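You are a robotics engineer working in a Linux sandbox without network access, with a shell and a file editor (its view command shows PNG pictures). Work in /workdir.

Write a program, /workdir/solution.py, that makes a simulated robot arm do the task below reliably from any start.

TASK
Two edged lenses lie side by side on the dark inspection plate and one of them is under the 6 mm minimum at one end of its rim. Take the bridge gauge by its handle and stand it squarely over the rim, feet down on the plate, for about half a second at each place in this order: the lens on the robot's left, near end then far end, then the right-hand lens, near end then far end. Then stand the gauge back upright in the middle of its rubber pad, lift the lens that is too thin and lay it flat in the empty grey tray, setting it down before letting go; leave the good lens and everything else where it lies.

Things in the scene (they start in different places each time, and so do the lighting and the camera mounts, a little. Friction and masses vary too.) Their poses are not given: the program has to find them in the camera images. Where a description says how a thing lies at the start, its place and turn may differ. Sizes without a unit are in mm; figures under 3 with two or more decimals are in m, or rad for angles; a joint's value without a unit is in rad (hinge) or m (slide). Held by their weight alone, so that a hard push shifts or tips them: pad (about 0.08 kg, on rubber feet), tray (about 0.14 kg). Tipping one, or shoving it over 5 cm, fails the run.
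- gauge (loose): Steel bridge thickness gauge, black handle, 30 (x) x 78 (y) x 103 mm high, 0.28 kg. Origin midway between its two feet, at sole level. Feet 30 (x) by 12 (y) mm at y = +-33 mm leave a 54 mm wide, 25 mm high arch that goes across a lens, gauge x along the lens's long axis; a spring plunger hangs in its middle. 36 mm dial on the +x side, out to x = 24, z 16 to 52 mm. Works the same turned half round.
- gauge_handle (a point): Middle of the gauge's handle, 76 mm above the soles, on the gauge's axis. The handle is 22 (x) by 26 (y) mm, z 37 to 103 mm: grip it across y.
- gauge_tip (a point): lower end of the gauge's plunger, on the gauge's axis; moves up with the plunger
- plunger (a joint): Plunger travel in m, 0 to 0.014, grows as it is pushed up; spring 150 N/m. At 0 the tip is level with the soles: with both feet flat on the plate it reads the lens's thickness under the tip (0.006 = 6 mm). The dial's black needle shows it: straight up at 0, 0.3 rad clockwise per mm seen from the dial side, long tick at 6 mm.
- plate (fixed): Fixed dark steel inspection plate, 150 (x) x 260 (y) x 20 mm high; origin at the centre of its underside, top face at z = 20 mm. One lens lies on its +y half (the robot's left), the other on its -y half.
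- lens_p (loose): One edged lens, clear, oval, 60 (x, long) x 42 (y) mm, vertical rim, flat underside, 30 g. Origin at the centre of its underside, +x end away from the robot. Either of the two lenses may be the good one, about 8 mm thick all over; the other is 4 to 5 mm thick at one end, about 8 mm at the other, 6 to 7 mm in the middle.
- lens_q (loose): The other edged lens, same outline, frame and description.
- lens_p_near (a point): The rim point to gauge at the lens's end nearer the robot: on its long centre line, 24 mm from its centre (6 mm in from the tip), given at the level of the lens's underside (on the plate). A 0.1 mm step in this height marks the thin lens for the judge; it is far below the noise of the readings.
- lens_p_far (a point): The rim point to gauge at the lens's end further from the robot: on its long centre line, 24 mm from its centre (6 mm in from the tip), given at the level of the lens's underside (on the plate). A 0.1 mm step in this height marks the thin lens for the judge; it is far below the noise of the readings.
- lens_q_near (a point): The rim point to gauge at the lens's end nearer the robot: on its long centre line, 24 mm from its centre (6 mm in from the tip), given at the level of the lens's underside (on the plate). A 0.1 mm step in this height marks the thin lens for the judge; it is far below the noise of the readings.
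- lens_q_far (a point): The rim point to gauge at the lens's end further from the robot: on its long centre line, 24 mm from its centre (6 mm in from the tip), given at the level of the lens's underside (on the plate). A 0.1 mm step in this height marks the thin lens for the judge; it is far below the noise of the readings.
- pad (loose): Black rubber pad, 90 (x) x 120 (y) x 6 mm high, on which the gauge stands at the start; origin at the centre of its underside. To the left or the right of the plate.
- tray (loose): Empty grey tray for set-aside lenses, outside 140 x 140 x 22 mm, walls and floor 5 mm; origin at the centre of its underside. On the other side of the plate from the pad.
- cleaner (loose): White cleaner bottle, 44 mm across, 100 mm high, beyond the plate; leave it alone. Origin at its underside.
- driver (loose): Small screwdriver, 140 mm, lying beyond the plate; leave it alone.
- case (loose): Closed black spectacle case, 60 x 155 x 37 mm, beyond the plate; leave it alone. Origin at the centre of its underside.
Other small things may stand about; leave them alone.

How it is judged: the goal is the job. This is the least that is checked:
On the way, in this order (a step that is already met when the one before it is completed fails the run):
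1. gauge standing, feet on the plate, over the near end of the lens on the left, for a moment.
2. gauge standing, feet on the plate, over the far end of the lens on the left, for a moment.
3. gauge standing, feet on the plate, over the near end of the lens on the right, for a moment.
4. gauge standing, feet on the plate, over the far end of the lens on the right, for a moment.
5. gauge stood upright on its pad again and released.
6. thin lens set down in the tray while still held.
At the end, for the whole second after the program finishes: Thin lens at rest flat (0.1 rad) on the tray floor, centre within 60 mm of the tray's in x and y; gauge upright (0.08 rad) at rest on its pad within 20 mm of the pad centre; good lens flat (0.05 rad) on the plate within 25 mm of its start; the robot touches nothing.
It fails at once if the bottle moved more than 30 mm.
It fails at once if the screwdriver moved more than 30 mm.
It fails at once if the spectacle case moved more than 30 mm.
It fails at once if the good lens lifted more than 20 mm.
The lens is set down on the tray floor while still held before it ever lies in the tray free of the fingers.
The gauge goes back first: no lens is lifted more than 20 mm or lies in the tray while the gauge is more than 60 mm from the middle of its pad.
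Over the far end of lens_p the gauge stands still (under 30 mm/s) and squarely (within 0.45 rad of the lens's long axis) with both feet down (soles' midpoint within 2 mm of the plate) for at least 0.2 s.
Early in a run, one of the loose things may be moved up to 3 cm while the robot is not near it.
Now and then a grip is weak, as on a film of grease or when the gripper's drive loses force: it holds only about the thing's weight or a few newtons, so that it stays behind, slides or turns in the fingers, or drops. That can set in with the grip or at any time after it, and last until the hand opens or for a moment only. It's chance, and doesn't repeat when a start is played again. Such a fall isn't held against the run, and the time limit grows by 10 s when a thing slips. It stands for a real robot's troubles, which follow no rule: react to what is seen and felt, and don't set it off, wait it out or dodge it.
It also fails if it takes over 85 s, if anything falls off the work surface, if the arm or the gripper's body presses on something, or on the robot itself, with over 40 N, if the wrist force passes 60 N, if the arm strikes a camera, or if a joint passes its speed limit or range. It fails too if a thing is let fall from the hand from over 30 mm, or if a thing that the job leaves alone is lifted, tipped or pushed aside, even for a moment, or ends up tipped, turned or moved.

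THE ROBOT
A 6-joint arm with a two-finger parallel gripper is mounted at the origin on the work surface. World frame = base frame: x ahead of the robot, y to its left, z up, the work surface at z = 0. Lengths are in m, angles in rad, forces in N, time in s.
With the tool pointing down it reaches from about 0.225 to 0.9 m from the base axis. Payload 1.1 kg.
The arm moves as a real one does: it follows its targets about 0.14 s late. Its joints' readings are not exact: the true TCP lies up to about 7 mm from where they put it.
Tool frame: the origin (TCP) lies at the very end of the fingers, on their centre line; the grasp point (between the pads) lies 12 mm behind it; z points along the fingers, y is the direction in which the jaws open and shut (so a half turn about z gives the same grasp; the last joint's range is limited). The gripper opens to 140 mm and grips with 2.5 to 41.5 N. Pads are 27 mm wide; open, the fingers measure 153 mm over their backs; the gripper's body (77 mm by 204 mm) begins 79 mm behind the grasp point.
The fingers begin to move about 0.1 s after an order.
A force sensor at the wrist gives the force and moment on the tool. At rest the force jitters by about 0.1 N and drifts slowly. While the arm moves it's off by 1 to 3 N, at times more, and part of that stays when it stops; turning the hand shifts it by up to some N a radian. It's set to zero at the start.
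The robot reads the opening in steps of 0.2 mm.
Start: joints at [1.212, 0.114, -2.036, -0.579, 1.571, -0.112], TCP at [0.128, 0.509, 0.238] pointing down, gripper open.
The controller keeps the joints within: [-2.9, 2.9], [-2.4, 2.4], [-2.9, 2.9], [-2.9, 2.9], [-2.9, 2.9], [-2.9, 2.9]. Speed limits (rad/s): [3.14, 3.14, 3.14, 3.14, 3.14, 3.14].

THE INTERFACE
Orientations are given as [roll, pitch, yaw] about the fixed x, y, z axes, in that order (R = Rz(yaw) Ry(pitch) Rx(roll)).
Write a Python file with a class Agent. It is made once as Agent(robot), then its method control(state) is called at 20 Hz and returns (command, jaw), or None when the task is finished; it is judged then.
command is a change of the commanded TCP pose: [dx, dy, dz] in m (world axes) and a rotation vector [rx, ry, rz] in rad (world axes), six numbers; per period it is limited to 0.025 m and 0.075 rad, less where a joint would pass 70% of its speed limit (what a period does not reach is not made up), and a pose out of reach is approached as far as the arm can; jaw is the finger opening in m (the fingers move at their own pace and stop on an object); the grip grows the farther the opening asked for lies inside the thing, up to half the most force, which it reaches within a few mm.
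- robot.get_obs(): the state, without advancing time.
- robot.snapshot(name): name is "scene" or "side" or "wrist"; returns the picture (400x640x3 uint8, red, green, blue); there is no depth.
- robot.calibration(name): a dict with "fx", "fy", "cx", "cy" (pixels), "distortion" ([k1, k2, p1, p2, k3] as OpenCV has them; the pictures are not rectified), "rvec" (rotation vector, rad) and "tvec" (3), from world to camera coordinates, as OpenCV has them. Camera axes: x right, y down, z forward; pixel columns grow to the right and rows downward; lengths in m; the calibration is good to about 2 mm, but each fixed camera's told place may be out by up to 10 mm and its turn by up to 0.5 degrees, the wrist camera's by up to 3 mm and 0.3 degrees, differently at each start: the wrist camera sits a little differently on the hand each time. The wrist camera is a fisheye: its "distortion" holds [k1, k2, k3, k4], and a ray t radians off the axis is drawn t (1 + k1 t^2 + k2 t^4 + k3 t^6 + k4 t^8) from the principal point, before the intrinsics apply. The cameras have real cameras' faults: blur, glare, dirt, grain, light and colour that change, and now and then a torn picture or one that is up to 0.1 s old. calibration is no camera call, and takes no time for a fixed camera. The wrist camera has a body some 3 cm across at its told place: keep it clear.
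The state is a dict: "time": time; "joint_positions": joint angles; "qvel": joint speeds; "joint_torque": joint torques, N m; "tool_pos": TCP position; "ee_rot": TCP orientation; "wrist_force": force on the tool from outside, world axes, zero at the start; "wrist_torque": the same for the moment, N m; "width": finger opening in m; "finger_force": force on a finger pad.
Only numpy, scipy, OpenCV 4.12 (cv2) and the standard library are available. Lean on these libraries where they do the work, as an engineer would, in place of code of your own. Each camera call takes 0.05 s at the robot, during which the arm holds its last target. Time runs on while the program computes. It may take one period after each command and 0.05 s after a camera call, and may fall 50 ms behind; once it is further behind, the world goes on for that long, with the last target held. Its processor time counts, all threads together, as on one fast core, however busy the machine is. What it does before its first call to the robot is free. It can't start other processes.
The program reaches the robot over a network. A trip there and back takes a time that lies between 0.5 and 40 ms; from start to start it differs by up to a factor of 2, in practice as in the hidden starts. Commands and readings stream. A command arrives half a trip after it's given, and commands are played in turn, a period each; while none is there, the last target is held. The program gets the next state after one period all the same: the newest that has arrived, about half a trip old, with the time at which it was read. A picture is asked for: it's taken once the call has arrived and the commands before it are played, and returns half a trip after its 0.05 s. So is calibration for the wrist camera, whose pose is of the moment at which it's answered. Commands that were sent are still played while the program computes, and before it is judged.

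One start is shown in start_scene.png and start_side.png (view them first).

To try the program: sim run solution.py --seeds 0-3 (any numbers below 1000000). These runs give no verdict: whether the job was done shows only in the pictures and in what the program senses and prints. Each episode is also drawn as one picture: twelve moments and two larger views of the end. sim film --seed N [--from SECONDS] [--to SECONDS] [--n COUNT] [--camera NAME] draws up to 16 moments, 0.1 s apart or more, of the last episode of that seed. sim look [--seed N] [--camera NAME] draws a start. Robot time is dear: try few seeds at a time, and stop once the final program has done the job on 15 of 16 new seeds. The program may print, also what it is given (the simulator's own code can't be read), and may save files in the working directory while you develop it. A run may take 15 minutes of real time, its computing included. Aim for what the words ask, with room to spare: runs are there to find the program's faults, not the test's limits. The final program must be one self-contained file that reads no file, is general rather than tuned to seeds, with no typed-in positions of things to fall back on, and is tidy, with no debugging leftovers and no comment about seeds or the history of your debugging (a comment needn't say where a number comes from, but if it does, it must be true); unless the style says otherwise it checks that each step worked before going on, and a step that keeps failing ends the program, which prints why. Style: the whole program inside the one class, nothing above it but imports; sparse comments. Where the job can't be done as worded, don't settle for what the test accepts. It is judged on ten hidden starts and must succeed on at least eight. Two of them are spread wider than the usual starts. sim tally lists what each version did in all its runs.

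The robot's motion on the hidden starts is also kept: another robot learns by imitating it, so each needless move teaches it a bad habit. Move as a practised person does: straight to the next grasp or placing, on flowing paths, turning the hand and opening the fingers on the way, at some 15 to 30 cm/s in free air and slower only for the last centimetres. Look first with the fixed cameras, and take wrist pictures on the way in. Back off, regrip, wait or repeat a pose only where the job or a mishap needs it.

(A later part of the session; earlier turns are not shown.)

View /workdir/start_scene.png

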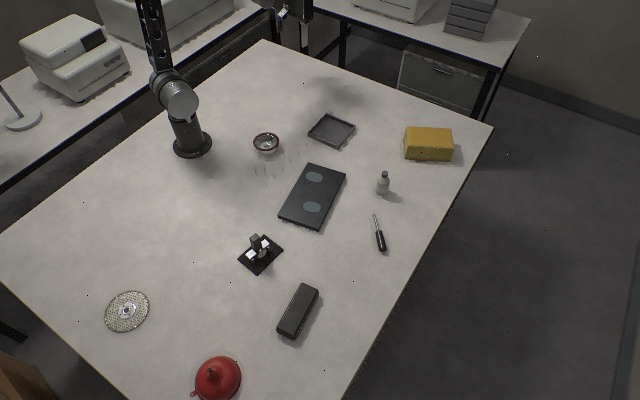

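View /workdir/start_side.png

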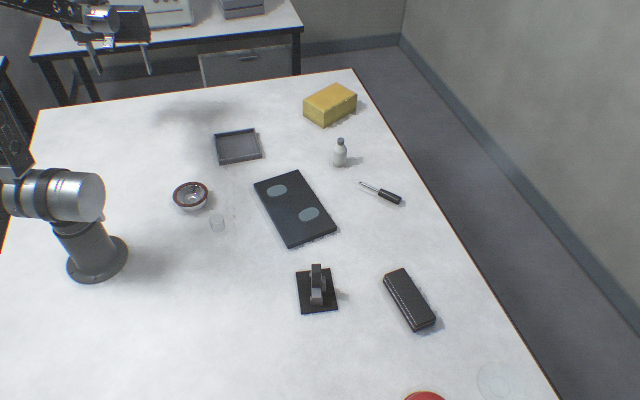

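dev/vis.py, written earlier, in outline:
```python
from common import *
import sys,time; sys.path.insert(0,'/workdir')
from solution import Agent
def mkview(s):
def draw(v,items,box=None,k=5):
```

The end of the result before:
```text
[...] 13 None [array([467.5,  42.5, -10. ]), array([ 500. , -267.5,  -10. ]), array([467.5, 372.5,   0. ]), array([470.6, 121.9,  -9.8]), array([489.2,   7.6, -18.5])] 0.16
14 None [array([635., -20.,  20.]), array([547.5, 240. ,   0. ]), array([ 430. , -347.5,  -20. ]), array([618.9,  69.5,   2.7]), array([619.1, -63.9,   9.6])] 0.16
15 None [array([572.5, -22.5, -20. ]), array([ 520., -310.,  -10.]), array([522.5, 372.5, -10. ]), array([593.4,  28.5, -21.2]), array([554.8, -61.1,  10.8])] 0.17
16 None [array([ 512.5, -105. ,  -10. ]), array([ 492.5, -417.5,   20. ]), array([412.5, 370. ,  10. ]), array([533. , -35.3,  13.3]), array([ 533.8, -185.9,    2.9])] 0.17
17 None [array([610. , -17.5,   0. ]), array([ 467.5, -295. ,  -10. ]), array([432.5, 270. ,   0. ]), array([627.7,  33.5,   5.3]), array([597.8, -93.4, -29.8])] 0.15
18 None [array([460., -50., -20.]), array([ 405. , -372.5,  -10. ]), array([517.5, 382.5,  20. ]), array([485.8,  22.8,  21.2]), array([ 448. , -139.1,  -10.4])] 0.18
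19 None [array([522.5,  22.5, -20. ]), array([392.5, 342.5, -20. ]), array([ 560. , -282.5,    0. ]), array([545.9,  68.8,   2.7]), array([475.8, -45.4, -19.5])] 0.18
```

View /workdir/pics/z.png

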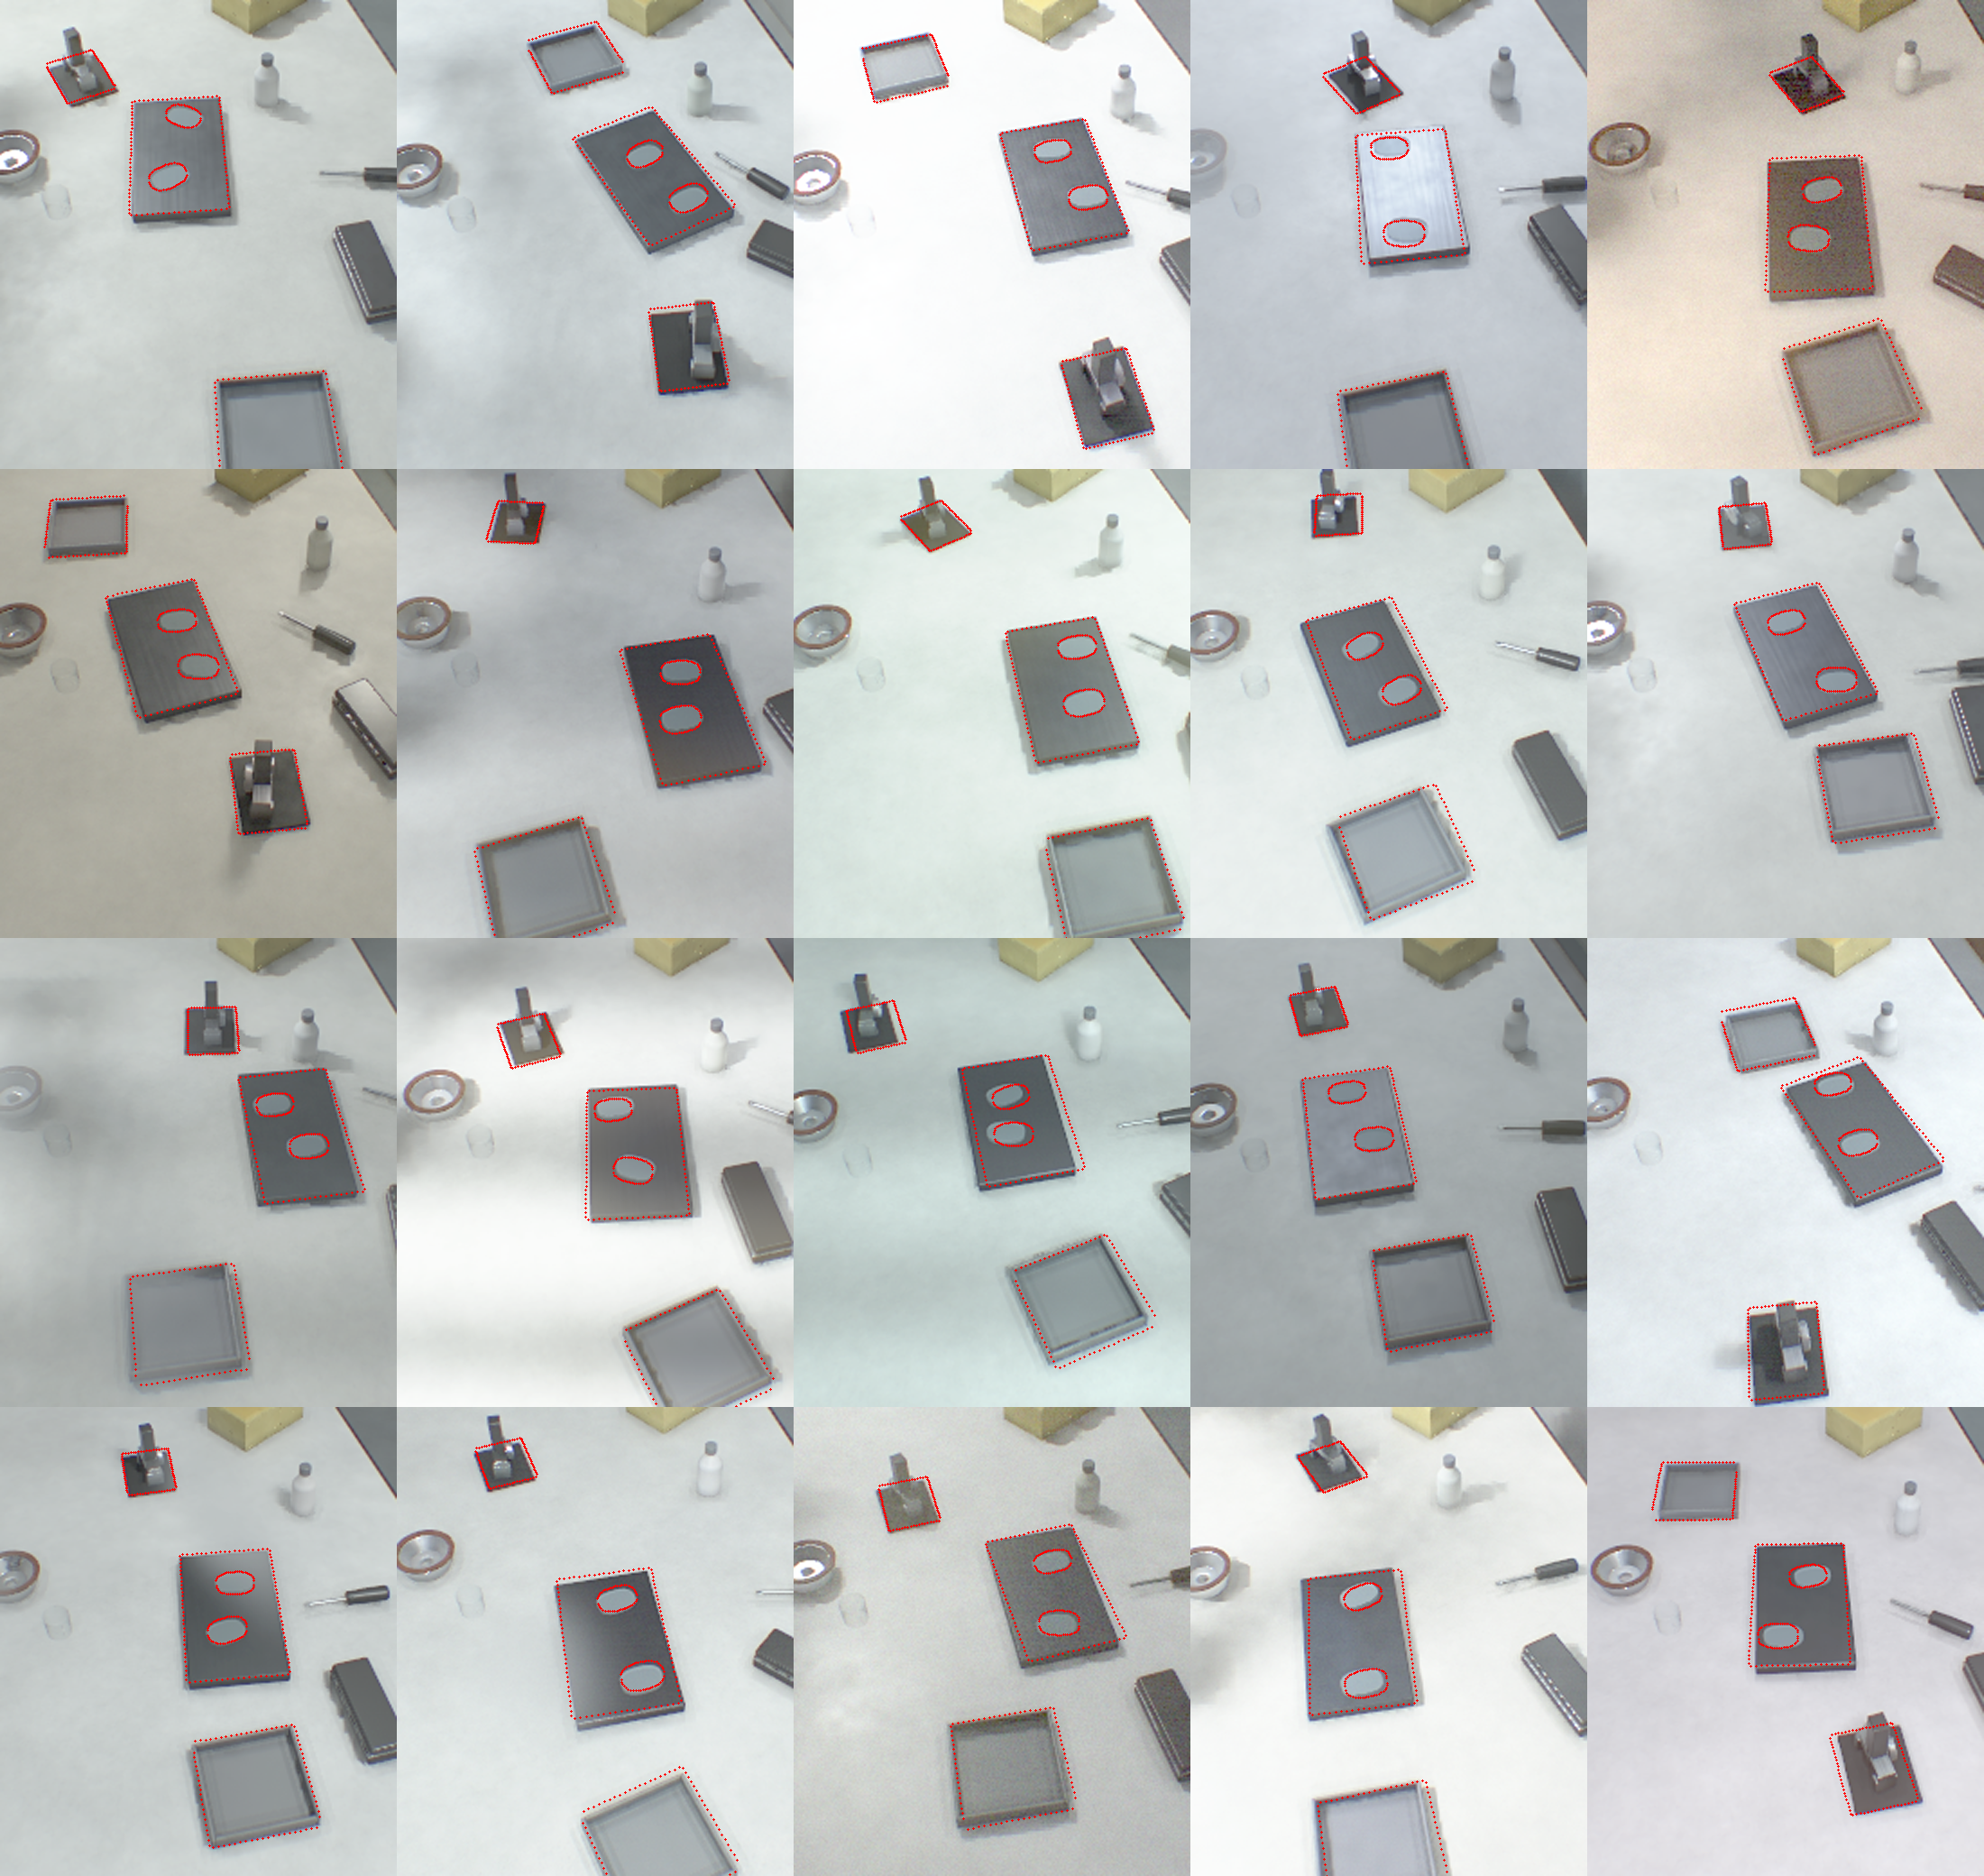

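```bash
cd /workdir/dev; cat > gz.py <<'E'
from vis import *
ims=[]
for i in range(20):
    d=load(i)
    class R:
        def snapshot(s,n): return d[n][1][0]
        def calibration(s,n): return d[n][0]
    A.robot=R();A.survey()
    for n in ('scene','side'):
        v=A.camera(d[n][0]);u=A.project(v,A.pad[:3,3]+[0,0,.04]).astype(int)
        im=np.mean(d[n][1],0)[u[1]-25:u[1]+25,u[0]-25:u[0]+25];im=(255*(im/im.max())**.7).astype(np.uint8)
        im=cv2.resize(im,None,fx=5,fy=5,interpolation=cv2.INTER_CUBIC);cv2.putText(im,str(i),(5,20),0,.7,(255,0,0),2);ims.append(im)
save('z.png',grid(ims,8))
E
python3 gz.py
```

View /workdir/pics/z.png

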